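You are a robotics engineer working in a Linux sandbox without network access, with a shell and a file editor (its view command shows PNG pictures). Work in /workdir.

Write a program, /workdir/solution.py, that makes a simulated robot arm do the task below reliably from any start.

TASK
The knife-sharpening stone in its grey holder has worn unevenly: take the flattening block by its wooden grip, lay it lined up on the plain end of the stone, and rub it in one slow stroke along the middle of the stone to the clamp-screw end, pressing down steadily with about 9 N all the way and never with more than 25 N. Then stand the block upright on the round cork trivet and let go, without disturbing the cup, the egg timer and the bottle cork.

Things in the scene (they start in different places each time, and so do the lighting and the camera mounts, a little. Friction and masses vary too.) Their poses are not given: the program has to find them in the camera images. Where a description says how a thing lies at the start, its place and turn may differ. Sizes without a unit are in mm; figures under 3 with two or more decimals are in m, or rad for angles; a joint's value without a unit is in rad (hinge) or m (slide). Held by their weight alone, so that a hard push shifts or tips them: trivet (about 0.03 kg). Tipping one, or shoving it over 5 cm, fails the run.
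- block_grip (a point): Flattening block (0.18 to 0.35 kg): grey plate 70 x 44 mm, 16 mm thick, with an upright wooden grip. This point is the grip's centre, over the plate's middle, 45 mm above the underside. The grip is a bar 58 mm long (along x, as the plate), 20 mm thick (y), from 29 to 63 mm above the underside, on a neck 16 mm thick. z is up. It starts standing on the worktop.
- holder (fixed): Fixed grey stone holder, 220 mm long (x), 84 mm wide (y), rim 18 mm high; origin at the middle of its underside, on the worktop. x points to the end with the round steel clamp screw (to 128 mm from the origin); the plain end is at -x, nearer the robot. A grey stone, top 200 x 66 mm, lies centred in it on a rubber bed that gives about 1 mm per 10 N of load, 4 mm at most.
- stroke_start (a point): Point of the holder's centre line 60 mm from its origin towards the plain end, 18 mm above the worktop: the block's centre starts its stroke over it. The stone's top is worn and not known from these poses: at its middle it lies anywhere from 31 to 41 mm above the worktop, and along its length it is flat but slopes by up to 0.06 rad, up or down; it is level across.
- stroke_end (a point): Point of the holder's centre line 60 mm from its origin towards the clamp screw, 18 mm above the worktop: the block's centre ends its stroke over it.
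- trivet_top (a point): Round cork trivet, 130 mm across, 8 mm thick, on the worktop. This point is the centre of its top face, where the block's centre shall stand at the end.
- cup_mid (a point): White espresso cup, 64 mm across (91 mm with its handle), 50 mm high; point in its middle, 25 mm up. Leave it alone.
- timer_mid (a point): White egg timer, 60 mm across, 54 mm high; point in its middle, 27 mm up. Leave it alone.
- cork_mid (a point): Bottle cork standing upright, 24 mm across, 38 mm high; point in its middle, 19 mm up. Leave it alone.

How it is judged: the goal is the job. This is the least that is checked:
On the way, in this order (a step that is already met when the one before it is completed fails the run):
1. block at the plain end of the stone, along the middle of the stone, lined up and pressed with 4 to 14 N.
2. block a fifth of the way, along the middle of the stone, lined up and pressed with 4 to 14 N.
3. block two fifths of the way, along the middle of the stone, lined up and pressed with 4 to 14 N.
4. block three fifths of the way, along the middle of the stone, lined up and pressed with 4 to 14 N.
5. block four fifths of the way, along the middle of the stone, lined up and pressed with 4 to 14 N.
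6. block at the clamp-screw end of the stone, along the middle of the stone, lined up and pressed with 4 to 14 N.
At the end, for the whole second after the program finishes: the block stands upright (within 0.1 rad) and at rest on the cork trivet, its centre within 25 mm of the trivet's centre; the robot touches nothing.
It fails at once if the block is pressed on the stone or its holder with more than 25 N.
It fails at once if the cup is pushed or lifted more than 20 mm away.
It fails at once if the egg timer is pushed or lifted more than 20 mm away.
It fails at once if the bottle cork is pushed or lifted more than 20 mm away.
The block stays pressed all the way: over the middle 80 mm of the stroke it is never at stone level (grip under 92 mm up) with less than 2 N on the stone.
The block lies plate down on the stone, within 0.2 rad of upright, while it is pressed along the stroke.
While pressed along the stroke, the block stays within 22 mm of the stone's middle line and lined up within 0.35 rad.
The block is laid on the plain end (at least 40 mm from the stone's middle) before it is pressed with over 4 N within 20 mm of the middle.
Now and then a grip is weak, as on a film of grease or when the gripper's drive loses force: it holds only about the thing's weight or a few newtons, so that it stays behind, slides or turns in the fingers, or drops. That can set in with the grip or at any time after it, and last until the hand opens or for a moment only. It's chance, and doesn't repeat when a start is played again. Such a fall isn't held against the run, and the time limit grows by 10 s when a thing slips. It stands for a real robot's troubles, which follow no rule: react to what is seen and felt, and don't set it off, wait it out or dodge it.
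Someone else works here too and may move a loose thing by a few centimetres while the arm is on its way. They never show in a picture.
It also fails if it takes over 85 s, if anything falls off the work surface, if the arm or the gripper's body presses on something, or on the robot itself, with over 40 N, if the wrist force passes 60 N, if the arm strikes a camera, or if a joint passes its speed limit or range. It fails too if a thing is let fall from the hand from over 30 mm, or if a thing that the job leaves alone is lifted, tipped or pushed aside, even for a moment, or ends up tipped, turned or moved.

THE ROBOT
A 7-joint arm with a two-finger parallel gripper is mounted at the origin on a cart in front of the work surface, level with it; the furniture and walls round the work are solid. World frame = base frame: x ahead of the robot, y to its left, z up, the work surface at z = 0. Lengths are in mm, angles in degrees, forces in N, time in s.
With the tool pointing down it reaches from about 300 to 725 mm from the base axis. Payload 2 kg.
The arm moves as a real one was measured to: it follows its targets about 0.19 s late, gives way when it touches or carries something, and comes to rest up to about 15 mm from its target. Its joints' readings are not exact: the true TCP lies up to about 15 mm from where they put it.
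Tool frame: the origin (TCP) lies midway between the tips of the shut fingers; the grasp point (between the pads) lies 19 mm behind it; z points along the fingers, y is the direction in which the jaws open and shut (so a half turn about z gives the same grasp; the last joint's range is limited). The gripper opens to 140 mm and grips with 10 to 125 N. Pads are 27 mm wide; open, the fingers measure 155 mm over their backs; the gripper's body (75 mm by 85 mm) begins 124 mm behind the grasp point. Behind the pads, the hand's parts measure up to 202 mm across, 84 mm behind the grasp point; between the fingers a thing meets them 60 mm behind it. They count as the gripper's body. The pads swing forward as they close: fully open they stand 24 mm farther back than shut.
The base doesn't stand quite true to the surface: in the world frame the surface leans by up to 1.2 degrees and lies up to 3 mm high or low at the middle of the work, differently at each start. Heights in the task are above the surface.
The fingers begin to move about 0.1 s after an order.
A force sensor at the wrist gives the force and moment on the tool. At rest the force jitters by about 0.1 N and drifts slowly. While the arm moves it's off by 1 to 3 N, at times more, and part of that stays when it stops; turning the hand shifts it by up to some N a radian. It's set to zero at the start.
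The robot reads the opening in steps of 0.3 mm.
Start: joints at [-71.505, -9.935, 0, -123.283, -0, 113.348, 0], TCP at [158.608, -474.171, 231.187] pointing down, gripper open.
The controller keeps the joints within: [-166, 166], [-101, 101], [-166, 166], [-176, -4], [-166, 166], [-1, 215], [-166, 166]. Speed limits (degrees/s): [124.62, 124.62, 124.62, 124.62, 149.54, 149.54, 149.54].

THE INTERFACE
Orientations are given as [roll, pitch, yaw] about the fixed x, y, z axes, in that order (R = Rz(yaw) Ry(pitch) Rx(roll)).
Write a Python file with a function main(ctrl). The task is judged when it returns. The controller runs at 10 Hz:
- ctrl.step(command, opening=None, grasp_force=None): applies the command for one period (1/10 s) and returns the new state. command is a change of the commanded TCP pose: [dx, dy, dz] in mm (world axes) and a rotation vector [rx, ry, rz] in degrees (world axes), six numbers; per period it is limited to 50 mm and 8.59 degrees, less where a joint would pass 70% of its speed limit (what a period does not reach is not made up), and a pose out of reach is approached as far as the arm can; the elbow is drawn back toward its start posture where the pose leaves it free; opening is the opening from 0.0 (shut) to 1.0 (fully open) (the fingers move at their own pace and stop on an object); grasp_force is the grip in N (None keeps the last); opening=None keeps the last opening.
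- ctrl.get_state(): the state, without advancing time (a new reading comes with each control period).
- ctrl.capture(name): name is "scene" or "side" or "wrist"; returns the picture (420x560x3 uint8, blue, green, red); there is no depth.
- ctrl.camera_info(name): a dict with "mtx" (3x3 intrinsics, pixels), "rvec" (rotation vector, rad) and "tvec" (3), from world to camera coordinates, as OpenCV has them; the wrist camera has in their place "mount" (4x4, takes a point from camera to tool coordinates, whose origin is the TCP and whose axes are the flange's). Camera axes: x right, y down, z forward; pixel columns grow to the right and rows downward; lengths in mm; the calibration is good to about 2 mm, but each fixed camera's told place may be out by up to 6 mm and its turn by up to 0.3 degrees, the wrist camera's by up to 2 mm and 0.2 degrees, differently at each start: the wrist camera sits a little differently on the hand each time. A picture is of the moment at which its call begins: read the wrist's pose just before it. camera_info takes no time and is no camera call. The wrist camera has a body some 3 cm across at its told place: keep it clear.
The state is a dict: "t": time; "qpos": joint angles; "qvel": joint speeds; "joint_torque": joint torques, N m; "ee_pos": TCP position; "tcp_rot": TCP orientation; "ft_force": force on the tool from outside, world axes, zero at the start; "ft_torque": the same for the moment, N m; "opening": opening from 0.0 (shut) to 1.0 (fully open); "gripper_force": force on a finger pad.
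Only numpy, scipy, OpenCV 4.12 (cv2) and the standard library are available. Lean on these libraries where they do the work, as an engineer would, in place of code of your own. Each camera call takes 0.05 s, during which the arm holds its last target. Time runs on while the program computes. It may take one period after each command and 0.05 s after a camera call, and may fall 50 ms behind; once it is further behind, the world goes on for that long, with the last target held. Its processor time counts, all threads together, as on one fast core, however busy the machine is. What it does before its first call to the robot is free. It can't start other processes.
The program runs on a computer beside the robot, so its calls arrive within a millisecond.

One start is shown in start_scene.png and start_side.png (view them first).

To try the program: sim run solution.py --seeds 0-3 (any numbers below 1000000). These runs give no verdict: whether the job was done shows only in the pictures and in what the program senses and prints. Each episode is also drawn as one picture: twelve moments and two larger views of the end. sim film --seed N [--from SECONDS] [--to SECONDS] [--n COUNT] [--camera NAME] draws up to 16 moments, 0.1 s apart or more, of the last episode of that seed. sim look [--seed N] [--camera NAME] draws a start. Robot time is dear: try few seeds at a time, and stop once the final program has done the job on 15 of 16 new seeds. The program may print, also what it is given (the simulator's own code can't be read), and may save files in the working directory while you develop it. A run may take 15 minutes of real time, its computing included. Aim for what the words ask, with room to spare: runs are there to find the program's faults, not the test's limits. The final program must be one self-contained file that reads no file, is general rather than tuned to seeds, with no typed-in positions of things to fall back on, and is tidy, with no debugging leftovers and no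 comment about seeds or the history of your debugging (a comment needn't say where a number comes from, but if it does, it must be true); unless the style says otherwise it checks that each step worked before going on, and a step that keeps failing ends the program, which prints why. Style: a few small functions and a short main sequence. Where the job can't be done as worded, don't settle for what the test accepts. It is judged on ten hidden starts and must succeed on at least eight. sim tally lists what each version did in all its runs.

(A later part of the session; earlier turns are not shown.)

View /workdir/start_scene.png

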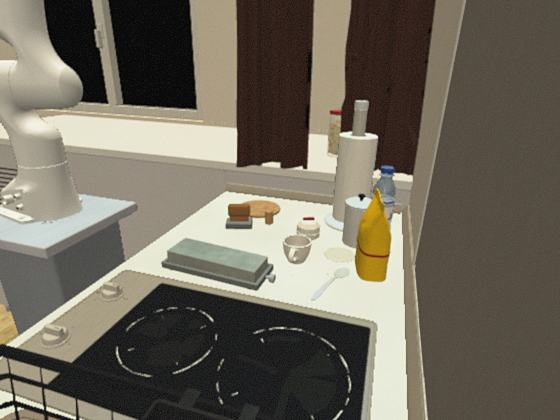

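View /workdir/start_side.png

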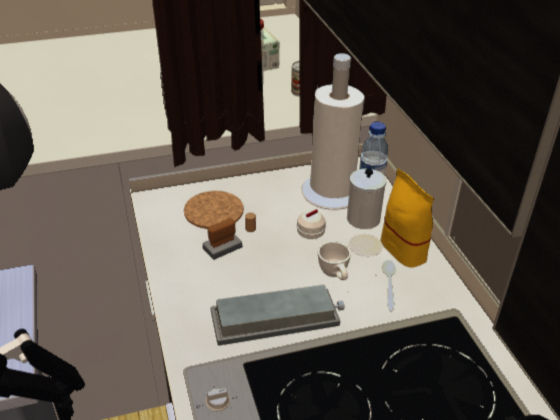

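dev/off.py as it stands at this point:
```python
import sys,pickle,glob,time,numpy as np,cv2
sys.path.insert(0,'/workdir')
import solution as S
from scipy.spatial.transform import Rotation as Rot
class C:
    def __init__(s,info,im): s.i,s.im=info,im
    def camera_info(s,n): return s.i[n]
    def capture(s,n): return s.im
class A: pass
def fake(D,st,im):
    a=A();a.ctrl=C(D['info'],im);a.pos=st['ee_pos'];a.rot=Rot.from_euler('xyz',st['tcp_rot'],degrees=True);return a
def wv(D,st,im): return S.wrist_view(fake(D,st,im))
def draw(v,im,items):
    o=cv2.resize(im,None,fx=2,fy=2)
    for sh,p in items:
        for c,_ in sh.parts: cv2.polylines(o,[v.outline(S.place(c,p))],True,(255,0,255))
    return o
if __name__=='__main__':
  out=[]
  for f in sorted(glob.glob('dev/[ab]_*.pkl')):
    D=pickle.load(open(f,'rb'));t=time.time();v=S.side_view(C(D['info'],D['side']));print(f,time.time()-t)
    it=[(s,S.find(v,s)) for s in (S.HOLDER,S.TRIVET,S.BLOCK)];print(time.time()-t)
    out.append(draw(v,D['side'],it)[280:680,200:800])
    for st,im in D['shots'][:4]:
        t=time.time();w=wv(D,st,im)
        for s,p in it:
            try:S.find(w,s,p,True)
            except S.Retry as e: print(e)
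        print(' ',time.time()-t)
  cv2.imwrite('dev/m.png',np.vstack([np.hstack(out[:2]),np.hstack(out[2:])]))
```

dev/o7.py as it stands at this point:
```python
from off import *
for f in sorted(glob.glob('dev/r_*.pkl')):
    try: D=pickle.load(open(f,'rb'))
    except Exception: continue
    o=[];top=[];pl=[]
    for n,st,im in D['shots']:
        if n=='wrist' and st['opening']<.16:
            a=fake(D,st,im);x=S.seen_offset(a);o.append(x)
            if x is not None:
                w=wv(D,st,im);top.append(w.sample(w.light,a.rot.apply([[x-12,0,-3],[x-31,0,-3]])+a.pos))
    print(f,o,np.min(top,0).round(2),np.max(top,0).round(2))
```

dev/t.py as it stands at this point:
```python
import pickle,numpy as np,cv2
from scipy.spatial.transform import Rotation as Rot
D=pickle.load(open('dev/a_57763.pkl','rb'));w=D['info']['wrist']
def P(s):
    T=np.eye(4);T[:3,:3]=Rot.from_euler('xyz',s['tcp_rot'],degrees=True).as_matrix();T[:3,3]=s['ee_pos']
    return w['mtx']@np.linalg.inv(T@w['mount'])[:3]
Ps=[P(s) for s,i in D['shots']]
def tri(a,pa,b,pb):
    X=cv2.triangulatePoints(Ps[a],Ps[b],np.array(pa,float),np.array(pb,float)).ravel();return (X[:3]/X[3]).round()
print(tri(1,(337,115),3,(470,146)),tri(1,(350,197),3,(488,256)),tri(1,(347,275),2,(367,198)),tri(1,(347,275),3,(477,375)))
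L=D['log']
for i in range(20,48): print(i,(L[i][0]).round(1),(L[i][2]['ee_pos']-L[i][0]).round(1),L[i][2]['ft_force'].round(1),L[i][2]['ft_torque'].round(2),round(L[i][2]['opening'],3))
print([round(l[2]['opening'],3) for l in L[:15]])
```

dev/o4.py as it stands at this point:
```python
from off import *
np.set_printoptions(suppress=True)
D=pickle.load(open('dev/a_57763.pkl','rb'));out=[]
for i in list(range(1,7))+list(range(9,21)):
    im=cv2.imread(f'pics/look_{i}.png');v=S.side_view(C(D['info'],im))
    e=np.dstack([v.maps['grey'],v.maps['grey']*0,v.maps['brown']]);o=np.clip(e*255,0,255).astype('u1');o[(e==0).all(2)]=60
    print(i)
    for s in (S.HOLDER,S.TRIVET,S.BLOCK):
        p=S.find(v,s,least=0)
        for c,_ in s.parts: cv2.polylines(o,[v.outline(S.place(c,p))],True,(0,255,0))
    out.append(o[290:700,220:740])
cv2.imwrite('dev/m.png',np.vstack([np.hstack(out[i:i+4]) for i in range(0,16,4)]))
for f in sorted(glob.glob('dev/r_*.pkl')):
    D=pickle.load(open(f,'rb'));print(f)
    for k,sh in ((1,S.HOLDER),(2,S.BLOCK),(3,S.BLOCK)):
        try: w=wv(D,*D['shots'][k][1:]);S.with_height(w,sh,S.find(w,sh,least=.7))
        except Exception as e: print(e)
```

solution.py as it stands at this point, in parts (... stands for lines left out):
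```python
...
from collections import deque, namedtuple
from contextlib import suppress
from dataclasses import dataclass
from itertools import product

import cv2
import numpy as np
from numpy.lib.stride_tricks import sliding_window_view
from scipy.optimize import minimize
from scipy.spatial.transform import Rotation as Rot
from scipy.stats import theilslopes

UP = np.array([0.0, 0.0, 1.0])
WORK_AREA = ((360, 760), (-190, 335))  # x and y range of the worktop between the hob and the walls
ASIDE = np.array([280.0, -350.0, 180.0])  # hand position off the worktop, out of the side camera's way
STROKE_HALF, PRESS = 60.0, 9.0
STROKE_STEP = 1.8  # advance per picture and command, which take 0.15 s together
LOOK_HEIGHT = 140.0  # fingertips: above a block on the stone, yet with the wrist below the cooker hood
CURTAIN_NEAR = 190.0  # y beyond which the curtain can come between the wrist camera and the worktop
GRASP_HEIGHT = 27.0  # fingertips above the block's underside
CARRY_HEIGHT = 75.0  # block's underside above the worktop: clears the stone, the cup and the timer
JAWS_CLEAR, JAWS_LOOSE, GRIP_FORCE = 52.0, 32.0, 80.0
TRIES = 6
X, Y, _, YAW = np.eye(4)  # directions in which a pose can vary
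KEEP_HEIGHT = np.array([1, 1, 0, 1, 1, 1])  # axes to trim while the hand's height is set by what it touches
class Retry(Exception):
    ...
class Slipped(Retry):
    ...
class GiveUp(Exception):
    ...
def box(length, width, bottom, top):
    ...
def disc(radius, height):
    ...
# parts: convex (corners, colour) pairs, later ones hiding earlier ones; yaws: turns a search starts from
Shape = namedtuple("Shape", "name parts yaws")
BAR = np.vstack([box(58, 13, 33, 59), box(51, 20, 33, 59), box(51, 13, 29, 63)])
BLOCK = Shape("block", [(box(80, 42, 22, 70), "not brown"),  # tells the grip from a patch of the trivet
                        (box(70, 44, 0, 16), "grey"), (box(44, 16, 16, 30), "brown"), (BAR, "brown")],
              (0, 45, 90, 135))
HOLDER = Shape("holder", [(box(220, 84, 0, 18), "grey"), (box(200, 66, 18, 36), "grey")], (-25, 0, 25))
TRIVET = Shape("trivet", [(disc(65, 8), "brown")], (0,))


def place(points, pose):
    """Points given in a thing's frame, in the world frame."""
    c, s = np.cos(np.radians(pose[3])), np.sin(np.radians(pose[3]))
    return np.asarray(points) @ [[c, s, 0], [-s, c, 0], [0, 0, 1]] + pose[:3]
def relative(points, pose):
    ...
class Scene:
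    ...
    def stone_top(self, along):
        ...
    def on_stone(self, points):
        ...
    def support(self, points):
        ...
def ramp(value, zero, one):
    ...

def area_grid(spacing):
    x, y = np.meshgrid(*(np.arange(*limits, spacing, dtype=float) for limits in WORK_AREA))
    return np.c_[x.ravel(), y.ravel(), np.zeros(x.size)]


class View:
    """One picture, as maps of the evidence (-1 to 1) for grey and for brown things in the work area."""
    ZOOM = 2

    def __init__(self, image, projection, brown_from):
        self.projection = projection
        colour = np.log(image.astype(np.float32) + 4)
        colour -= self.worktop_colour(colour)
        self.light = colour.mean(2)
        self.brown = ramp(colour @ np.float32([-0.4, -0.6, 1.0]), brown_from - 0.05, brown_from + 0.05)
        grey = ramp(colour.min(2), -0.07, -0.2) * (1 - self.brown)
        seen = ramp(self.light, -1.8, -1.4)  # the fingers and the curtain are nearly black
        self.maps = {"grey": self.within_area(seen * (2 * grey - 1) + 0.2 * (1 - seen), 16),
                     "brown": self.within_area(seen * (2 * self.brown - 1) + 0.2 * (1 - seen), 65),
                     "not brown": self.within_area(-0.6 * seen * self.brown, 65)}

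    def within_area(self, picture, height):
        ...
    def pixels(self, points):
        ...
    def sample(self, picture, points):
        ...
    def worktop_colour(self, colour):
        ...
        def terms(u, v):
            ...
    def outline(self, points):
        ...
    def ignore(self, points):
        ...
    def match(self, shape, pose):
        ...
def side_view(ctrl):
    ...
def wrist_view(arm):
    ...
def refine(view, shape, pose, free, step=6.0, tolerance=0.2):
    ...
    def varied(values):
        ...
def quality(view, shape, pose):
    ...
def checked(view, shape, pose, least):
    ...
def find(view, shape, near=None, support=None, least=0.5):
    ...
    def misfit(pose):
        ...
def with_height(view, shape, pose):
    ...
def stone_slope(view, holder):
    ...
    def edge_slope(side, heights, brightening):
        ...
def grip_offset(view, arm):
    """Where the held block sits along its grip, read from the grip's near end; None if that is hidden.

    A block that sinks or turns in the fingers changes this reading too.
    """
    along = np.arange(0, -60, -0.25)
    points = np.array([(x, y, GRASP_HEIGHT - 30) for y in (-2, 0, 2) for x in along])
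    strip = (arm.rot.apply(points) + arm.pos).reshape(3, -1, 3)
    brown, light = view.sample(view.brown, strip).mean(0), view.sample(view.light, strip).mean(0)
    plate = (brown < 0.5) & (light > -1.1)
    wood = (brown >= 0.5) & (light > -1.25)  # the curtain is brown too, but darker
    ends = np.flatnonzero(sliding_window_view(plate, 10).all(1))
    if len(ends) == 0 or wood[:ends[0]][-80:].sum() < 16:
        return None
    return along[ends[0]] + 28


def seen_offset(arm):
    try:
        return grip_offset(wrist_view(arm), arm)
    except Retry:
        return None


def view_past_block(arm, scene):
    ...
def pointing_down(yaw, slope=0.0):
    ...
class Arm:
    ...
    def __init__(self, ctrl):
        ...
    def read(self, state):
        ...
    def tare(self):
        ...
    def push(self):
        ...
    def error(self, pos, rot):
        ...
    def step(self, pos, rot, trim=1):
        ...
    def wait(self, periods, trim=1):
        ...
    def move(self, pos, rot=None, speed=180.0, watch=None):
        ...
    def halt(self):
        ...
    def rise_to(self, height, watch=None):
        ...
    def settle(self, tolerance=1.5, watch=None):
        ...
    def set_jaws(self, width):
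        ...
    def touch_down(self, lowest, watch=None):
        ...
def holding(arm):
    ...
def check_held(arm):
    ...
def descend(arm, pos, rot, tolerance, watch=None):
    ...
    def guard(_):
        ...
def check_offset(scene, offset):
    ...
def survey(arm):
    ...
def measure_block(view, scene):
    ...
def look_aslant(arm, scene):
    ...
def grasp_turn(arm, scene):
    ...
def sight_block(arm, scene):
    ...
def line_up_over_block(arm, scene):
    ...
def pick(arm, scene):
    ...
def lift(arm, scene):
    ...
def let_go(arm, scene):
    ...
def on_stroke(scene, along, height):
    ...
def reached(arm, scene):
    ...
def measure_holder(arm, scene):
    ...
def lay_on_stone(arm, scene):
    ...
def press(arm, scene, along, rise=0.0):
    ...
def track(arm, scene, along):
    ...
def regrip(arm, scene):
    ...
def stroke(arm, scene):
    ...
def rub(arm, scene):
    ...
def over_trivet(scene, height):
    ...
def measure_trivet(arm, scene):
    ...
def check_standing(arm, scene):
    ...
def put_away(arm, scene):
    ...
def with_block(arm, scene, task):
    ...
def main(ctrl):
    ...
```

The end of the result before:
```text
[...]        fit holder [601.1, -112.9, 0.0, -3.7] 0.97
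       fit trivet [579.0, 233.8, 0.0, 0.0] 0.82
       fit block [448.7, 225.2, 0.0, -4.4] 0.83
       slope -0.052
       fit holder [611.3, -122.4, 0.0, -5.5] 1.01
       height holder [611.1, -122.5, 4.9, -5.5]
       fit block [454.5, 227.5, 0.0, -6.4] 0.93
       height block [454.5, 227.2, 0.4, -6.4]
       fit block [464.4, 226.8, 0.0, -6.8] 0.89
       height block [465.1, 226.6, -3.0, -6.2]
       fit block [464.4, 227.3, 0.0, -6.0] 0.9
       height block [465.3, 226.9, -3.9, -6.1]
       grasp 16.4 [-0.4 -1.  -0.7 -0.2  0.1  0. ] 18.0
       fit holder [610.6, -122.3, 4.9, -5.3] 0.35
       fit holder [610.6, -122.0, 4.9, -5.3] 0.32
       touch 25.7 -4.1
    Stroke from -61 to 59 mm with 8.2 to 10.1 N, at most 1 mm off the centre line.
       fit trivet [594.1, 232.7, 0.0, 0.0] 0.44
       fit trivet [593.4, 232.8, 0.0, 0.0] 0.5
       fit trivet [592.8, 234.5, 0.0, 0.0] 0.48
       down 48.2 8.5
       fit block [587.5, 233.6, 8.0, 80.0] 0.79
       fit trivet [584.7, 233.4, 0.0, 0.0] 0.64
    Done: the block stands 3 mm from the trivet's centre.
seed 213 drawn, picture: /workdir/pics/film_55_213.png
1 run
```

```bash
cd /workdir; sim run solution.py --seeds 300-307 | grep -v "drawn\|printed"
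```

```text
seed 300: ran (50.53 s, 1.43 s of it while the program computed)
  peaks (forces smoothed over 0.04 s; joint_speed as a share of its limit): {'wrist_N': 8.44, 'joint_speed': 0.61}; upsets: ['block was moved 15 mm at 5.4 s']
    No view of the block from above; going by the last one.
    Stroke from -59 to 59 mm with 8.4 to 10.1 N, at most 0 mm off the centre line.
    Done: the block stands 1 mm from the trivet's centre.
seed 301: ran (62.8 s, 1.7 s of it while the program computed)
  peaks (forces smoothed over 0.04 s; joint_speed as a share of its limit): {'wrist_N': 7.76, 'joint_speed': 0.69}; upsets: ['block was moved 23 mm at 5.7 s']
    Stroke from -62 to 59 mm with 8.3 to 9.7 N, at most 1 mm off the centre line.
    At 40.0 s: the trivet is not to be seen.
    At 40.0 s: the block has shifted in the fingers.
    At 56.8 s: the trivet is not to be seen.
    At 58.4 s: the trivet is not to be seen.
    At 59.9 s: the trivet is not to be seen.
    At 61.5 s: the trivet is not to be seen.
    Stopped: 'put_away' failed 6 times.
seed 302: ran (49.98 s, 1.63 s of it while the program computed)
  peaks (forces smoothed over 0.04 s; joint_speed as a share of its limit): {'wrist_N': 7.67, 'joint_speed': 0.48}; upsets: ['block was moved 35 mm at 5.2 s']
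    Stroke from -59 to 59 mm with 8.4 to 9.9 N, at most 1 mm off the centre line.
    Done: the block stands 3 mm from the trivet's centre.
seed 303: ran (51.29 s, 1.64 s of it while the program computed)
  peaks (forces smoothed over 0.04 s; joint_speed as a share of its limit): {'wrist_N': 8.14, 'joint_speed': 0.57}
    No view of the block from above; going by the last one.
    Stroke from -58 to 59 mm with 8.1 to 9.9 N, at most 1 mm off the centre line.
    Done: the block stands 2 mm from the trivet's centre.
seed 304: ran (51.2 s, 1.5 s of it while the program computed)
  peaks (forces smoothed over 0.04 s; joint_speed as a share of its limit): {'wrist_N': 7.43, 'joint_speed': 0.63}
    Stroke from -59 to 59 mm with 8.3 to 9.8 N, at most 1 mm off the centre line.
    Done: the block stands 3 mm from the trivet's centre.
seed 305: ran (50.63 s, 1.32 s of it while the program computed)
  peaks (forces smoothed over 0.04 s; joint_speed as a share of its limit): {'wrist_N': 7.39, 'joint_speed': 0.54}; upsets: ['block was moved 32 mm at 5.0 s']
    Stroke from -60 to 59 mm with 8.1 to 10.1 N, at most 1 mm off the centre line.
    Done: the block stands 2 mm from the trivet's centre.
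seed 306: ran (47.06 s, 1.51 s of it while the program computed)
  peaks (forces smoothed over 0.04 s; joint_speed as a share of its limit): {'wrist_N': 8.68, 'joint_speed': 0.5}; upsets: ['block was moved 31 mm at 4.3 s']
    Stroke from -56 to 59 mm with 8.0 to 10.4 N, at most 1 mm off the centre line.
    Done: the block stands 3 mm from the trivet's centre.
seed 307: ran (46.29 s, 1.29 s of it while the program computed)
  peaks (forces smoothed over 0.04 s; joint_speed as a share of its limit): {'wrist_N': 8.52, 'joint_speed': 0.47}
    Stroke from -61 to 59 mm with 8.2 to 9.9 N, at most 3 mm off the centre line.
    Done: the block stands 1 mm from the trivet's centre.
8 run
```

```bash
cd /workdir; sim film --seed 301 --from 36 --to 60 --n 16 --camera wrist; cp $(ls -t pics/part_*_301.png | head -1) dev/m.png; cp pics/film_*_301.png dev/m2.png
```

View /workdir/dev/m.png

View /workdir/dev/m2.png

```text
picture: /workdir/pics/part_6_301.png
```

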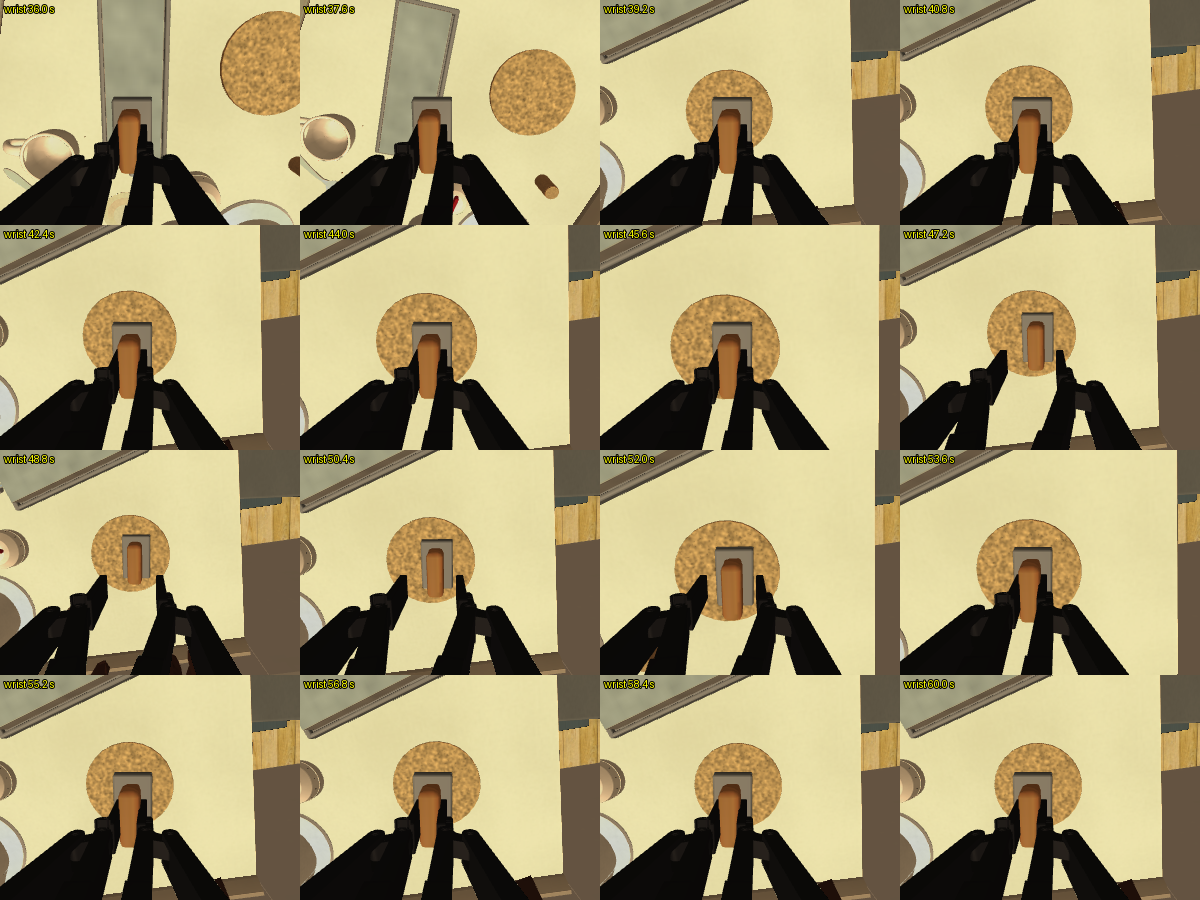

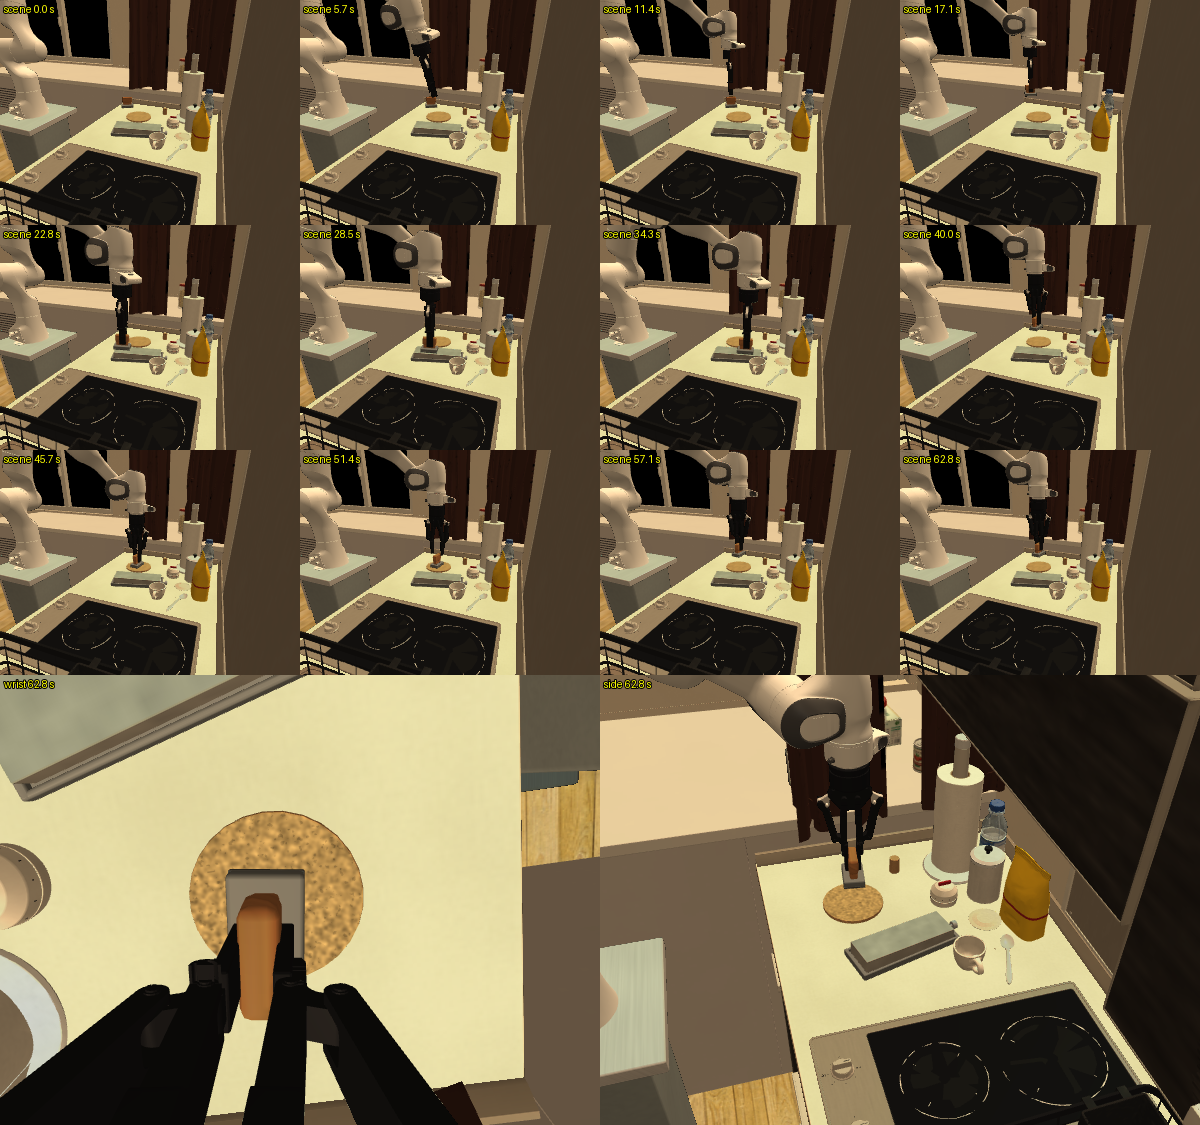

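```bash
cd /workdir; cat dev/sol_dev.py dev/harness.txt | sed 's/^TRIES = 6/TRIES = 1/' > dev/run.py; sim run dev/run.py --seeds 301 | awk '/   T /{if(c++%15)next}{print}'; cp dev/sol_dev.py /tmp/sol_dev_bak.py
cat > dev/o8.py <<'E'
from off import *
import importlib.util,io,contextlib
sp=importlib.util.spec_from_file_location('d','dev/sol_dev.py');d=importlib.util.module_from_spec(sp);sys.modules['d']=d;sp.loader.exec_module(d)
for f in sorted(glob.glob('dev/r_*.pkl')):
    try: D=pickle.load(open(f,'rb'))
    except Exception: continue
    print(f);H=[x for x in D['shots'] if x[0]=='wrist' and x[1]['opening']<.16]
    for n,st,im in (H[2],H[len(H)//2],H[-1]):
        a=fake(D,st,im)
        try:w=d.wrist_view(a)
        except d.Retry: continue
        x=d.grip_offset(w,a) or 0
        P=a.rot.apply([[x-12,0,-3],[x-26,0,-3],[x-32,0,-3],[-70,0,50],[-40,45,50]])+a.pos
        print('  ',round(st['t'],1),'top,end,plate,bg,bg warm',w.sample(cv2.blur(w.warm,(3,3)),P).round(2),'worktop',np.percentile(im.reshape(-1,3),80,axis=0))
E
python3 dev/o8.py
```

```text
seed 301: ran (41.46 s, 1.16 s of it while the program computed)
  peaks (forces smoothed over 0.04 s; joint_speed as a share of its limit): {'wrist_N': 7.68, 'joint_speed': 0.69}; upsets: ['block was moved 23 mm at 5.6 s']
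  printed:
    key 57793
       fit holder [609.4, -1.4, 0.0, 12.6] 0.93
       fit trivet [543.8, 163.2, 0.0, 0.0] 0.83
       fit block [419.7, 287.3, 0.0, 27.4] 0.7
       slope -0.035
       fit holder [615.4, -18.8, 0.0, 12.8] 1.0
       height holder [615.4, -18.8, 0.0, 12.8]
       fit block [444.5, 289.1, 0.0, 27.8] 0.58
       fit block [452.9, 286.8, 0.0, 26.8] 0.76
       height block [454.1, 287.0, -3.9, 27.2]
       fit block [452.8, 287.4, 0.0, 26.2] 0.73
       grasp 15.1 [-0.2 -1.2 -0.5 -0.2  0.1  0. ] 18.0
       offset 6.75 None
       offset 6.75 6.75
       offset 5.5 6.75
       fit holder [616.2, -17.5, 0.0, 13.0] 0.38
       offset 5.25 6.75
       fit holder [616.3, -16.7, 0.0, 13.2] 0.38
       touch 24.3 -0.6
       T 24.3 -61 [-61.6  -0.7  64.4] 13.4 5.25 4.2
       T 26.6 -47 [-46.7  -1.5  62.9] 13.3 5.25 9.3
       T 28.8 -20 [-23.7   0.   62.8] 13.3 5.5 9.1
       T 31.1 7 [ 3.5 -0.8 61.8] 13.6 5.5 9.0
       T 33.3 34 [30.3 -0.3 60.6] 13.4 5.25 8.7
       T 35.6 60 [57.5 -0.3 59.4] 13.4 5.5 8.9
    Stroke from -61 to 59 mm with 8.3 to 9.6 N, at most 1 mm off the centre line.
       offset 5.0 5.5
       offset 5.5 5.5
       fit trivet [554.7, 152.0, 0.0, 0.0] 0.19
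    At 40.0 s: the trivet is not to be seen.
    Stopped: 'put_away' failed 1 times.
seed 301 drawn, picture: /workdir/pics/film_64_301.png
1 run
dev/r_57038.pkl
   14.8 top,end,plate,bg,bg warm [ 0.36  0.39  0.    0.01 -0.  ] worktop [144. 182. 188.]
   25.0 top,end,plate,bg,bg warm [ 0.36  0.39  0.   -0.08 -0.  ] worktop [145. 182. 189.]
   40.3 top,end,plate,bg,bg warm [0.35 0.37 0.   0.   0.28] worktop [152. 191. 198.]
dev/r_57681.pkl
   13.7 top,end,plate,bg,bg warm [ 0.41  0.27  0.07 -0.   -0.  ] worktop [168. 195. 191.]
   26.4 top,end,plate,bg,bg warm [ 0.4   0.29  0.07 -0.05 -0.01] worktop [177. 205. 201.]
   42.3 top,end,plate,bg,bg warm [ 0.4   0.35  0.09 -0.    0.22] worktop [171. 199. 195.]
dev/r_57762.pkl
   15.2 top,end,plate,bg,bg warm [ 0.43  0.48  0.06 -0.    0.  ] worktop [173. 179. 178.]
   23.6 top,end,plate,bg,bg warm [0.43 0.47 0.06 0.05 0.  ] worktop [172. 178. 177.]
   37.7 top,end,plate,bg,bg warm [0.42 0.47 0.06 0.27 0.28] worktop [179. 184. 183.]
dev/r_57793.pkl
   19.7 top,end,plate,bg,bg warm [ 0.35  0.25  0.14 -0.   -0.  ] worktop [159. 190. 189.]
   28.2 top,end,plate,bg,bg warm [ 0.35  0.25  0.13  0.   -0.  ] worktop [164. 196. 195.]
   40.0 top,end,plate,bg,bg warm [0.36 0.25 0.08 0.01 0.24] worktop [156. 186. 186.]
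dev/r_58157.pkl
   21.0 top,end,plate,bg,bg warm [ 0.4   0.33  0.08  0.   -0.  ] worktop [191. 219. 218.]
   30.5 top,end,plate,bg,bg warm [ 0.4   0.34  0.08 -0.02  0.  ] worktop [193. 222. 220.]
   45.2 top,end,plate,bg,bg warm [0.4  0.4  0.08 0.   0.26] worktop [171. 202. 199.]
dev/r_58655.pkl
   17.3 top,end,plate,bg,bg warm [0.36 0.44 0.03 0.   0.  ] worktop [156. 193. 187.]
   26.6 top,end,plate,bg,bg warm [ 0.36  0.45  0.03 -0.03 -0.  ] worktop [156. 194. 188.]
   39.6 top,end,plate,bg,bg warm [0.38 0.41 0.04 0.01 0.28] worktop [153. 190. 184.]
dev/r_59258.pkl
   17.4 top,end,plate,bg,bg warm [ 0.43  0.45  0.06  0.   -0.01] worktop [180. 205. 200.]
   25.5 top,end,plate,bg,bg warm [ 0.43  0.45  0.06 -0.01 -0.  ] worktop [179. 202. 198.]
   39.3 top,end,plate,bg,bg warm [0.43 0.43 0.05 0.22 0.25] worktop [166. 189. 184.]
```

```bash
cd /workdir; python3 - <<'E'
s=open('dev/sol_dev.py').read()
for a,b in [
("""        self.warm = colour @ np.float32([-0.4, -0.6, 1.0])  # DEV
        self.brown = ramp(colour @ np.float32([-0.4, -0.6, 1.0]), brown_from - 0.05, brown_from + 0.05)
""","""        self.warm = colour @ np.float32([-0.4, -0.6, 1.0])
        self.brown = ramp(self.warm, brown_from - 0.05, brown_from + 0.05)
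        cork = ramp(self.warm, 0.4 * brown_from, 0.8 * brown_from)  # paler than the wooden grip
"""),
("""                     "not brown": self""","""                     "cork": self.within_area(seen * (2 * cork - 1) + 0.2 * (1 - seen), 8),
                     "not brown": self"""),
('[(disc(65, 8), "brown")]','[(disc(65, 8), "cork")]'),
("for grey and for brown things in","for things of each colour in"),
("""    brown, light = view.sample(view.brown, strip).mean(0), view.sample(view.light, strip).mean(0)
    plate = (brown < 0.5) & (light > -1.1)
    wood = (brown >= 0.5) & (light > -1.25)  # the curtain is brown too, but darker
""","""    warm, light = view.sample(view.warm, strip).mean(0), view.sample(view.light, strip).mean(0)
    wooden = warm - 0.25 * light > 0.35  # wood is both warmer and darker than the plate
    plate = ~wooden & (light > -1.1)
    wood = wooden & (light > -1.25)  # the curtain is brown too, but darker still
""")]:
    assert a in s,a; s=s.replace(a,b)
open('dev/sol_dev.py','w').write(s)
open('solution.py','w').write(''.join(l for l in s.splitlines(True) if '# DEV' not in l))
E
cat > dev/o9.py <<'E'
from off import *
np.set_printoptions(precision=2,suppress=True,linewidth=200)
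for f in sorted(glob.glob('dev/r_*.pkl')):
    try: D=pickle.load(open(f,'rb'))
    except Exception: continue
    v=S.side_view(C(D['info'],D['shots'][0][2]));t=S.find(v,S.TRIVET,least=0)
    o=[];val=[];q=[]
    for n,st,im in D['shots']:
        if n!='wrist': continue
        a=fake(D,st,im)
        if st['opening']<.16:
            x=S.seen_offset(a);o.append(np.nan if x is None else x)
            if x is not None:
                w=wv(D,st,im);val.append(w.sample(cv2.blur(w.warm-.25*w.light,(3,1)),a.rot.apply([[x-12,0,-3],[x-26,0,-3],[x-31,0,-3]])+a.pos))
            if np.linalg.norm(a.pos[:2]-t[:2])<35 and abs(st['tcp_rot'][2]-80)<5:
                w,_=S.view_past_block(a,S.Scene(t,t,t,0,offset=x or 0));p=S.find(w,S.TRIVET,t,least=0);q.append((*p[:2].round(),S.quality(w,S.TRIVET,p)))
    print(f,'side',t[:2],round(S.quality(v,S.TRIVET,t),2),'| offset',np.nanmin(o),np.nanmax(o),'none',np.isnan(o).sum(),'wood min',np.min(val,0)[:2],'plate max',np.max(val,0)[2].round(2),'\n    ',np.array(q).tolist() and np.array(q).round(2).tolist())
D=pickle.load(open('dev/a_57763.pkl','rb'))
for i in list(range(1,7))+list(range(9,21)):
    v=S.side_view(C(D['info'],cv2.imread(f'pics/look_{i}.png')));t=S.find(v,S.TRIVET,least=0);print(i,t[:2].round(),round(S.quality(v,S.TRIVET,t),2),end='; ')
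E
OMP_NUM_THREADS=1 python3 dev/o9.py
```

```text
dev/r_57038.pkl side [525.28 253.5 ] 0.95 | offset -3.25 -2.5 none 0 wood min [0.5  0.67] plate max 0.12 
     [[537.0, 237.0, 0.58], [536.0, 238.0, 0.48], [536.0, 239.0, 0.5]]
dev/r_57681.pkl side [625.53 234.85] 0.92 | offset 0.0 1.0 none 0 wood min [0.55 0.43] plate max 0.19 
     [[635.0, 224.0, 0.56], [634.0, 226.0, 0.49]]
dev/r_57762.pkl side [643.54 126.2 ] 0.92 | offset 3.5 3.75 none 0 wood min [0.61 0.82] plate max 0.15 
     [[655.0, 111.0, 0.61], [655.0, 111.0, 0.62]]
dev/r_57793.pkl side [544.66 162.94] 0.9 | offset -1.25 7.25 none 0 wood min [0.48 0.36] plate max 0.32 
     [[555.0, 152.0, 0.47]]
dev/r_58157.pkl side [578.36 231.76] 0.89 | offset -2.25 -2.0 none 0 wood min [0.55 0.55] plate max 0.17 
     [[594.0, 232.0, 0.45], [593.0, 233.0, 0.5], [593.0, 234.0, 0.49]]
dev/r_58655.pkl side [590.53 179.57] 0.93 | offset 1.75 2.0 none 0 wood min [0.5  0.54] plate max 0.19 
     [[594.0, 167.0, 0.57], [594.0, 168.0, 0.48], [593.0, 169.0, 0.48]]
dev/r_59258.pkl side [636.23  86.87] 0.88 | offset 8.75 8.75 none 2 wood min [0.58 0.78] plate max 0.13 
     [[643.0, 83.0, 0.58], [643.0, 83.0, 0.58]]
1 [442. 131.] 0.92; 2 [470. 141.] 0.7; 3 [599. 121.] 0.77; 4 [532. 202.] 0.76; 5 [602. 165.] 0.72; 6 [448. 205.] 0.72; 9 [636.  84.] 0.69; 10 [611.  70.] 0.83; 11 [456. 176.] 0.73; 12 [519.  93.] 0.83; 13 [556.  26.] 0.73; 14 [535.  20.] 0.73; 15 [598. 165.] 0.67; 16 [578.  59.] 0.88; 17 [502.  89.] 0.69; 18 [631.  93.] 0.84; 19 [628. 159.] 0.71; 20 [522. 206.] 0.78;
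```

```bash
cd /workdir; cat > dev/o10.py <<'E'
from off import *
np.set_printoptions(precision=2,suppress=True,linewidth=250)
for k in (57793,57681,59258):
    D=pickle.load(open(f'dev/r_{k}.pkl','rb'));H=[x for x in D['shots'] if x[0]=='wrist' and x[1]['opening']<.16]
    for n,st,im in (H[0],H[2],H[4],H[-1]) if k==57793 else (H[4],):
        a=fake(D,st,im);w=wv(D,st,im);xs=np.arange(-6,-48,-1.5)
        P=a.rot.apply([[x,0,-3] for x in xs])+a.pos
        print(k,round(st['t'],1),S.grip_offset(w,a));print('  w',(w.sample(w.warm,P)*100).round().astype(int));print('  l',(w.sample(w.light,P)*100).round().astype(int))
E
python3 dev/o10.py
```

```text
57793 15.1 7.25
  w [35 34 33 31 30 30 29 27 25 23 19 15 14 12 11 10  4  3  3  3  3  2  2  2  1  0  1  0]
  l [-53 -53 -52 -51 -51 -49 -51 -53 -54 -55 -57 -60 -59 -59 -59 -58 -36 -35 -35 -34 -34 -40 -46 -48 -23  -2  -2  -2]
57793 19.7 3.25
  w [35 34 34 33 32 31 31 31 30 28 24 19 18 16 13 13  3  3  2  3  2  2  2  1  2  2  1  1]
  l [-57 -56 -56 -56 -56 -55 -57 -59 -61 -63 -67 -72 -72 -73 -73 -72 -45 -44 -43 -43 -43 -50 -59 -62 -59 -39 -37 -35]
57793 24.3 2.75
  w [36 35 34 33 32 32 31 31 31 29 25 19 18 16 14 13  3  3  2  2  2  1  2  1  1  1  1  1]
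  l [-58 -58 -57 -57 -56 -56 -58 -61 -63 -65 -70 -74 -75 -75 -76 -75 -46 -46 -45 -44 -44 -51 -60 -64 -48 -43 -37 -36]
57793 40.0 -1.25
  w [38 37 37 36 36 36 36 36 35 35 31 28 27 26 25 25  8  8  8  8  9 10 13 15 22 21 22 23]
  l [-60 -59 -59 -59 -59 -59 -62 -65 -68 -71 -75 -80 -80 -80 -81 -80 -48 -47 -47 -47 -46 -56 -67 -73 -46 -44 -40 -33]
57681 18.7 0.0
  w [42 42 42 41 41 41 42 43 44 44 39 35 31 29 24 10  7  7  7  7  7  5  4  0 -4 -1  4  4]
  l [ -65  -65  -64  -64  -65  -64  -65  -66  -66  -73  -87  -99 -100  -98 -100  -53  -39  -39  -38  -38  -44  -61  -87  -72  -40  -43  -77  -81]
59258 25.5 8.75
  w [48 49 49 47 47 47 46 45 44 11  6  6  6  6  5  5  4  3 -1 -1 -1 -1 -2 -2 -2 -1 -2 -2]
  l [ -64  -69  -90 -114 -127 -130 -136 -146 -146  -54  -26  -26  -26  -26  -29  -49  -92 -128  -62  -34  -34  -34  -34  -34  -33  -34  -34  -34]
```

```bash
cd /workdir; python3 - <<'E'
s=open('dev/sol_dev.py').read()
a=s.index("    wooden = warm");b=s.index("def seen_offset")
s=s[:a]+'''    wood = (warm > 0.2) & (light > -1.25)  # the curtain is brown too, but darker
    plate = (warm < 0.2) & (light > -1.1)
    # Glare can wash out the grip's end face, but the plate always begins with a step to lighter and greyer.
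    steps, _ = find_peaks(gaussian_filter1d(0.5 * light - warm, 3, order=1), height=0.012)
    for end in steps:
        if wood[:end][-90:].sum() >= 16 and plate[end + 4:end + 12].all():
            return along[end] + 28
    return None


'''+s[b:]
s=s.replace("from numpy.lib.stride_tricks import sliding_window_view\n","").replace("from scipy.optimize import minimize\n","from scipy.ndimage import gaussian_filter1d\nfrom scipy.optimize import minimize\nfrom scipy.signal import find_peaks\n")
s=s.replace("but the plate always begins with a step to lighter and greyer","so look for the step to the lighter, greyer plate")
open('dev/sol_dev.py','w').write(s)
open('solution.py','w').write(''.join(l for l in s.splitlines(True) if '# DEV' not in l))
E
OMP_NUM_THREADS=1 python3 dev/o9.py | grep offset | cut -d'|' -f2 | cut -c1-32; awk 'length>120' solution.py;  cat dev/sol_dev.py dev/harness.txt > dev/run.py; sim run dev/run.py --seeds 301 | awk '/   T /{if(c++%15)next}{print}'
```

```text
 offset -3.25 -2.5 none 0 wood m
 offset 0.0 1.25 none 0 wood min
 offset 3.75 4.0 none 0 wood min
 offset -1.25 -1.0 none 0 wood m
 offset -2.0 -2.0 none 0 wood mi
 offset 2.0 2.25 none 0 wood min
 offset 9.0 9.0 none 2 wood min 
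seed 301: ran (51.82 s, 1.32 s of it while the program computed)
  peaks (forces smoothed over 0.04 s; joint_speed as a share of its limit): {'wrist_N': 7.62, 'joint_speed': 0.69}; upsets: ['block was moved 23 mm at 5.6 s']
  printed:
    key 57793
       fit holder [609.4, -1.4, 0.0, 12.6] 0.93
       fit trivet [544.7, 162.9, 0.0, 0.0] 0.9
       fit block [419.7, 287.3, 0.0, 27.4] 0.7
       slope -0.035
       fit holder [615.4, -18.8, 0.0, 12.8] 1.0
       height holder [615.4, -18.8, 0.0, 12.8]
       fit block [444.6, 289.4, 0.0, 27.6] 0.58
       fit block [452.6, 286.7, 0.0, 26.9] 0.76
       height block [452.7, 286.8, 0.1, 26.9]
       fit block [452.6, 286.9, 0.0, 26.9] 0.72
       grasp 15.1 [-0.3 -1.1 -0.5 -0.2  0.1 -0. ] 18.0
       offset -0.5 None
       offset -0.5 -0.5
       offset -0.5 -0.5
       fit holder [616.4, -17.4, 0.0, 13.1] 0.4
       offset -0.5 -0.5
       fit holder [616.3, -16.4, 0.0, 13.0] 0.39
       touch 24.4 -0.5
       T 24.4 -61 [-61.3  -0.1  64.6] 13.3 -0.5 3.6
       T 26.7 -49 [-49.4  -1.5  63. ] 13.3 -0.5 9.5
       T 28.9 -22 [-25.7   0.2  62.7] 13.3 -0.5 9.3
       T 31.2 5 [ 1.5 -0.7 61.7] 13.4 -0.5 8.9
       T 33.4 32 [28.4 -0.2 60.6] 13.4 -0.5 8.8
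       T 35.7 59 [55.8 -0.3 59.2] 13.4 -0.5 8.9
    Stroke from -60 to 59 mm with 8.2 to 9.8 N, at most 1 mm off the centre line.
       offset -0.5 -0.5
       offset -0.5 -0.5
       fit trivet [554.4, 151.5, 0.0, 0.0] 0.51
       offset -0.5 -0.5
       fit trivet [554.4, 151.9, 0.0, 0.0] 0.49
       offset -0.5 -0.5
       fit trivet [553.8, 153.4, 0.0, 0.0] 0.48
       offset -0.5 -0.5
       down 45.8 7.2
       fit block [548.4, 149.4, 8.0, 80.6] 0.68
       fit trivet [545.4, 151.1, 0.0, 0.0] 0.61
    Done: the block stands 3 mm from the trivet's centre.
seed 301 drawn, picture: /workdir/pics/film_65_301.png
1 run
```

```bash
cd /workdir; grep -c DEV solution.py; sim run solution.py --seeds 400-407 | grep -v "drawn\|printed"
```

```text
0
seed 400: ran (50.63 s, 2.08 s of it while the program computed)
  peaks (forces smoothed over 0.04 s; joint_speed as a share of its limit): {'wrist_N': 7.15, 'joint_speed': 0.5}
    Stroke from -58 to 59 mm with 8.5 to 9.8 N, at most 1 mm off the centre line.
    Done: the block stands 3 mm from the trivet's centre.
seed 401: ran (50.38 s, 1.83 s of it while the program computed)
  peaks (forces smoothed over 0.04 s; joint_speed as a share of its limit): {'wrist_N': 7.4, 'joint_speed': 0.51}; upsets: ['block was moved 19 mm at 5.8 s']
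    Stroke from -59 to 59 mm with 8.2 to 9.9 N, at most 2 mm off the centre line.
    Done: the block stands 4 mm from the trivet's centre.
seed 402: ran (48.33 s, 1.53 s of it while the program computed)
  peaks (forces smoothed over 0.04 s; joint_speed as a share of its limit): {'wrist_N': 8.6, 'joint_speed': 0.51}; upsets: ['block was moved 20 mm at 3.6 s']
    Stroke from -61 to 59 mm with 8.2 to 10.2 N, at most 1 mm off the centre line.
    Done: the block stands 3 mm from the trivet's centre.
seed 403: ran (49.61 s, 1.36 s of it while the program computed)
  peaks (forces smoothed over 0.04 s; joint_speed as a share of its limit): {'wrist_N': 7.21, 'joint_speed': 0.53}; upsets: ['block was moved 28 mm at 3.7 s']
    Stroke from -57 to 59 mm with 8.3 to 10.0 N, at most 1 mm off the centre line.
    Done: the block stands 2 mm from the trivet's centre.
seed 404: ran (49.41 s, 1.71 s of it while the program computed)
  peaks (forces smoothed over 0.04 s; joint_speed as a share of its limit): {'wrist_N': 7.43, 'joint_speed': 0.53}; upsets: ['block was moved 27 mm at 3.9 s']
    Stroke from -60 to 59 mm with 8.3 to 10.4 N, at most 1 mm off the centre line.
    Done: the block stands 2 mm from the trivet's centre.
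seed 405: ran (53.63 s, 1.48 s of it while the program computed)
  peaks (forces smoothed over 0.04 s; joint_speed as a share of its limit): {'wrist_N': 10.13, 'joint_speed': 0.59}
    Stroke from -60 to 59 mm with 8.3 to 10.0 N, at most 1 mm off the centre line.
    Done: the block stands 3 mm from the trivet's centre.
seed 406: ran (50.52 s, 1.92 s of it while the program computed)
  peaks (forces smoothed over 0.04 s; joint_speed as a share of its limit): {'wrist_N': 8.47, 'joint_speed': 0.6}
    No view of the block from above; going by the last one.
    Stroke from -57 to 59 mm with 8.0 to 10.0 N, at most 1 mm off the centre line.
    Done: the block stands 3 mm from the trivet's centre.
seed 407: ran (49.01 s, 1.86 s of it while the program computed)
  peaks (forces smoothed over 0.04 s; joint_speed as a share of its limit): {'wrist_N': 6.77, 'joint_speed': 0.57}
    Stroke from -59 to 59 mm with 8.2 to 10.0 N, at most 1 mm off the centre line.
    Done: the block stands 4 mm from the trivet's centre.
8 run
```

```bash
cd /workdir; sim run solution.py --seeds 408-415 | grep -v "drawn\|printed"; sim tally | tail -5
python3 - <<'E'
import cv2,numpy as np,glob
I=[cv2.resize(cv2.imread(glob.glob(f'pics/film_*_{s}.png')[0])[675:,600:][130:400,100:500],(400,270)) for s in range(400,416)]
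cv2.imwrite('dev/m3.png',np.vstack([np.hstack(I[i:i+4]) for i in range(0,16,4)]))
E
```

View /workdir/dev/m3.png

```text
seed 408: ran (54.13 s, 1.63 s of it while the program computed)
  peaks (forces smoothed over 0.04 s; joint_speed as a share of its limit): {'wrist_N': 8.19, 'joint_speed': 0.63}; upsets: ['block was moved 26 mm at 4.7 s']
    Stroke from -59 to 59 mm with 7.8 to 9.5 N, at most 2 mm off the centre line.
    Done: the block stands 4 mm from the trivet's centre.
seed 409: ran (51.33 s, 1.68 s of it while the program computed)
  peaks (forces smoothed over 0.04 s; joint_speed as a share of its limit): {'wrist_N': 8.09, 'joint_speed': 0.6}
    Stroke from -58 to 59 mm with 7.9 to 9.7 N, at most 2 mm off the centre line.
    Done: the block stands 1 mm from the trivet's centre.
seed 410: ran (47.71 s, 1.26 s of it while the program computed)
  peaks (forces smoothed over 0.04 s; joint_speed as a share of its limit): {'wrist_N': 7.49, 'joint_speed': 0.42}
    Stroke from -58 to 59 mm with 8.2 to 10.1 N, at most 1 mm off the centre line.
    Done: the block stands 4 mm from the trivet's centre.
seed 411: ran (54.93 s, 1.73 s of it while the program computed)
  peaks (forces smoothed over 0.04 s; joint_speed as a share of its limit): {'wrist_N': 7.72, 'joint_speed': 0.54}; upsets: ['block was moved 29 mm at 5.0 s']
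    At 11.3 s: the block has left the fingers.
    Stroke from -59 to 59 mm with 8.5 to 9.6 N, at most 1 mm off the centre line.
    Done: the block stands 3 mm from the trivet's centre.
seed 412: ran (51.42 s, 1.77 s of it while the program computed)
  peaks (forces smoothed over 0.04 s; joint_speed as a share of its limit): {'wrist_N': 9.0, 'joint_speed': 0.66}
    Stroke from -59 to 59 mm with 8.3 to 10.6 N, at most 1 mm off the centre line.
    Done: the block stands 3 mm from the trivet's centre.
seed 413: ran (51.69 s, 1.64 s of it while the program computed)
  peaks (forces smoothed over 0.04 s; joint_speed as a share of its limit): {'wrist_N': 8.34, 'joint_speed': 0.59}; upsets: ['block was moved 29 mm at 5.4 s']
    Stroke from -61 to 59 mm with 8.2 to 10.5 N, at most 1 mm off the centre line.
    Done: the block stands 3 mm from the trivet's centre.
seed 414: ran (49.1 s, 1.55 s of it while the program computed)
  peaks (forces smoothed over 0.04 s; joint_speed as a share of its limit): {'wrist_N': 7.85, 'joint_speed': 0.46}
    Stroke from -60 to 59 mm with 8.3 to 10.2 N, at most 1 mm off the centre line.
    Done: the block stands 3 mm from the trivet's centre.
seed 415: ran (49.58 s, 1.77 s of it while the program computed)
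  peaks (forces smoothed over 0.04 s; joint_speed as a share of its limit): {'wrist_N': 6.91, 'joint_speed': 0.43}
    Stroke from -58 to 59 mm with 8.1 to 9.8 N, at most 1 mm off the centre line.
    Done: the block stands 4 mm from the trivet's centre.
8 run
version 15, dev/run.py: 1 runs, on seeds 213; peak wrist force 8 N, highest fall 0 mm, largest shift of a thing to be left alone 0 mm
version 16, solution.py: 8 runs, on seeds 300-307; peak wrist force 9 N, highest fall 0 mm, largest shift of a thing to be left alone 0 mm
version 17, dev/run.py: 1 runs, on seeds 301; peak wrist force 8 N, highest fall 0 mm, largest shift of a thing to be left alone 0 mm
version 18, dev/run.py: 1 runs, on seeds 301; peak wrist force 8 N, highest fall 0 mm, largest shift of a thing to be left alone 0 mm
version 19, solution.py as it stands: 16 runs, on seeds 400-415; peak wrist force 10 N, highest fall 0 mm, largest shift of a thing to be left alone 0 mm
```

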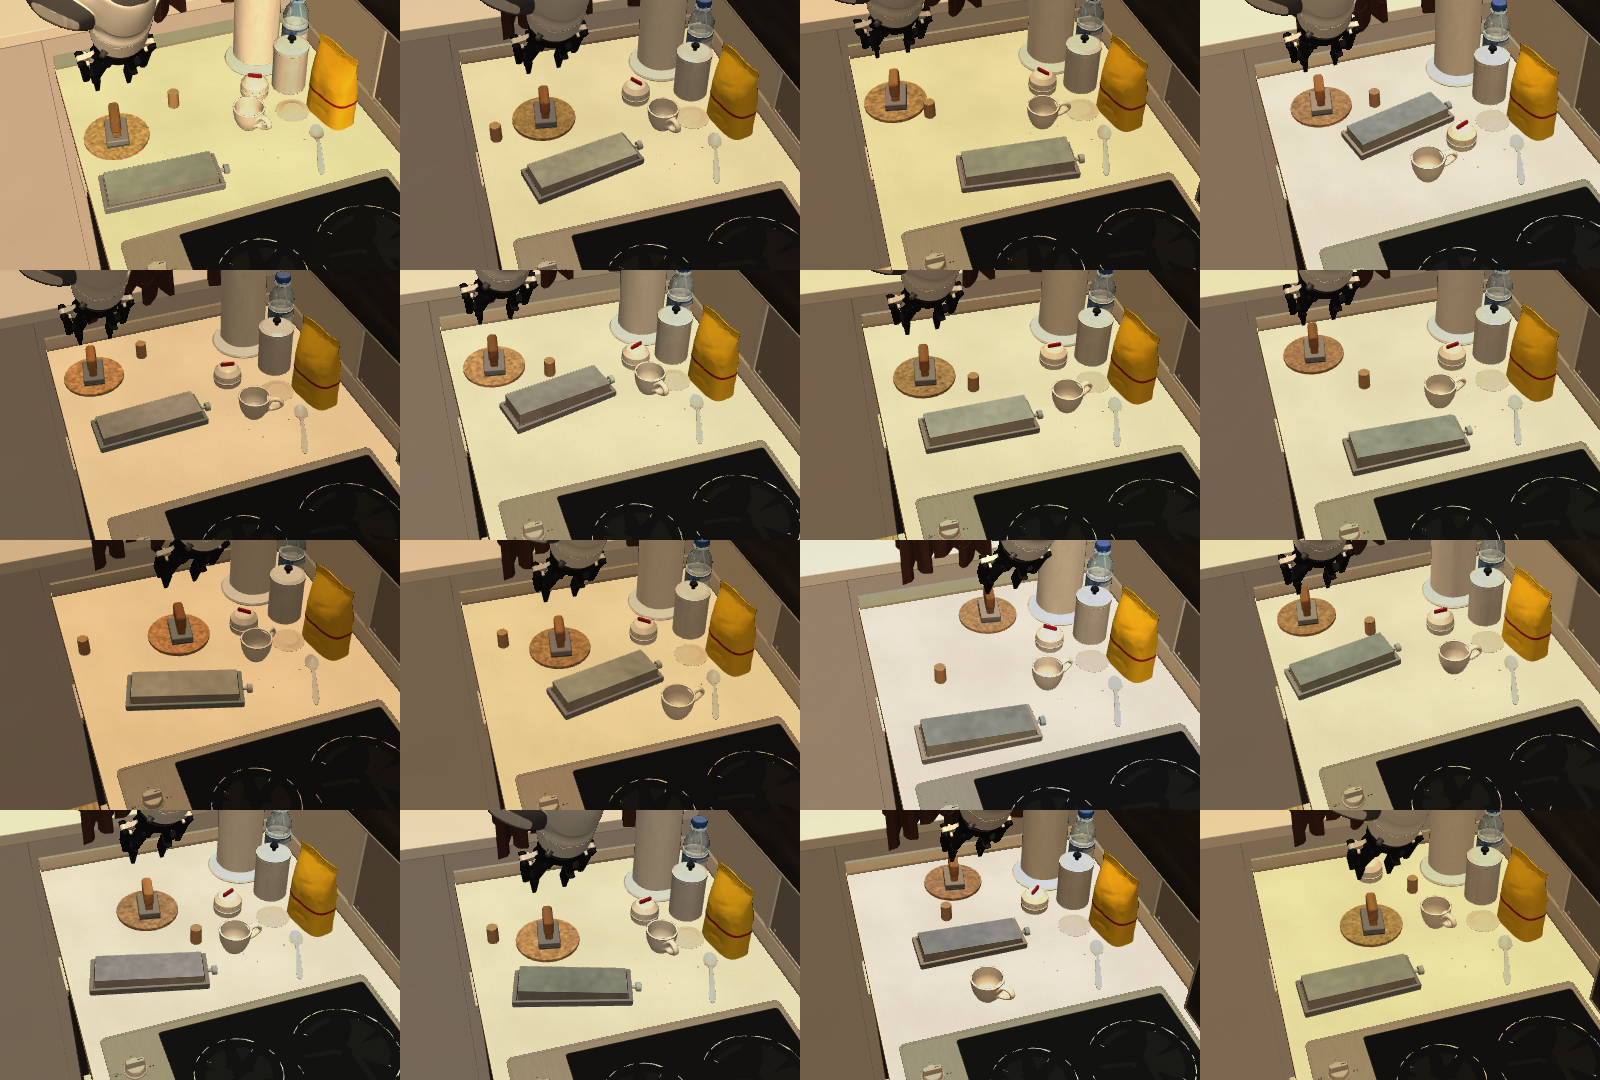

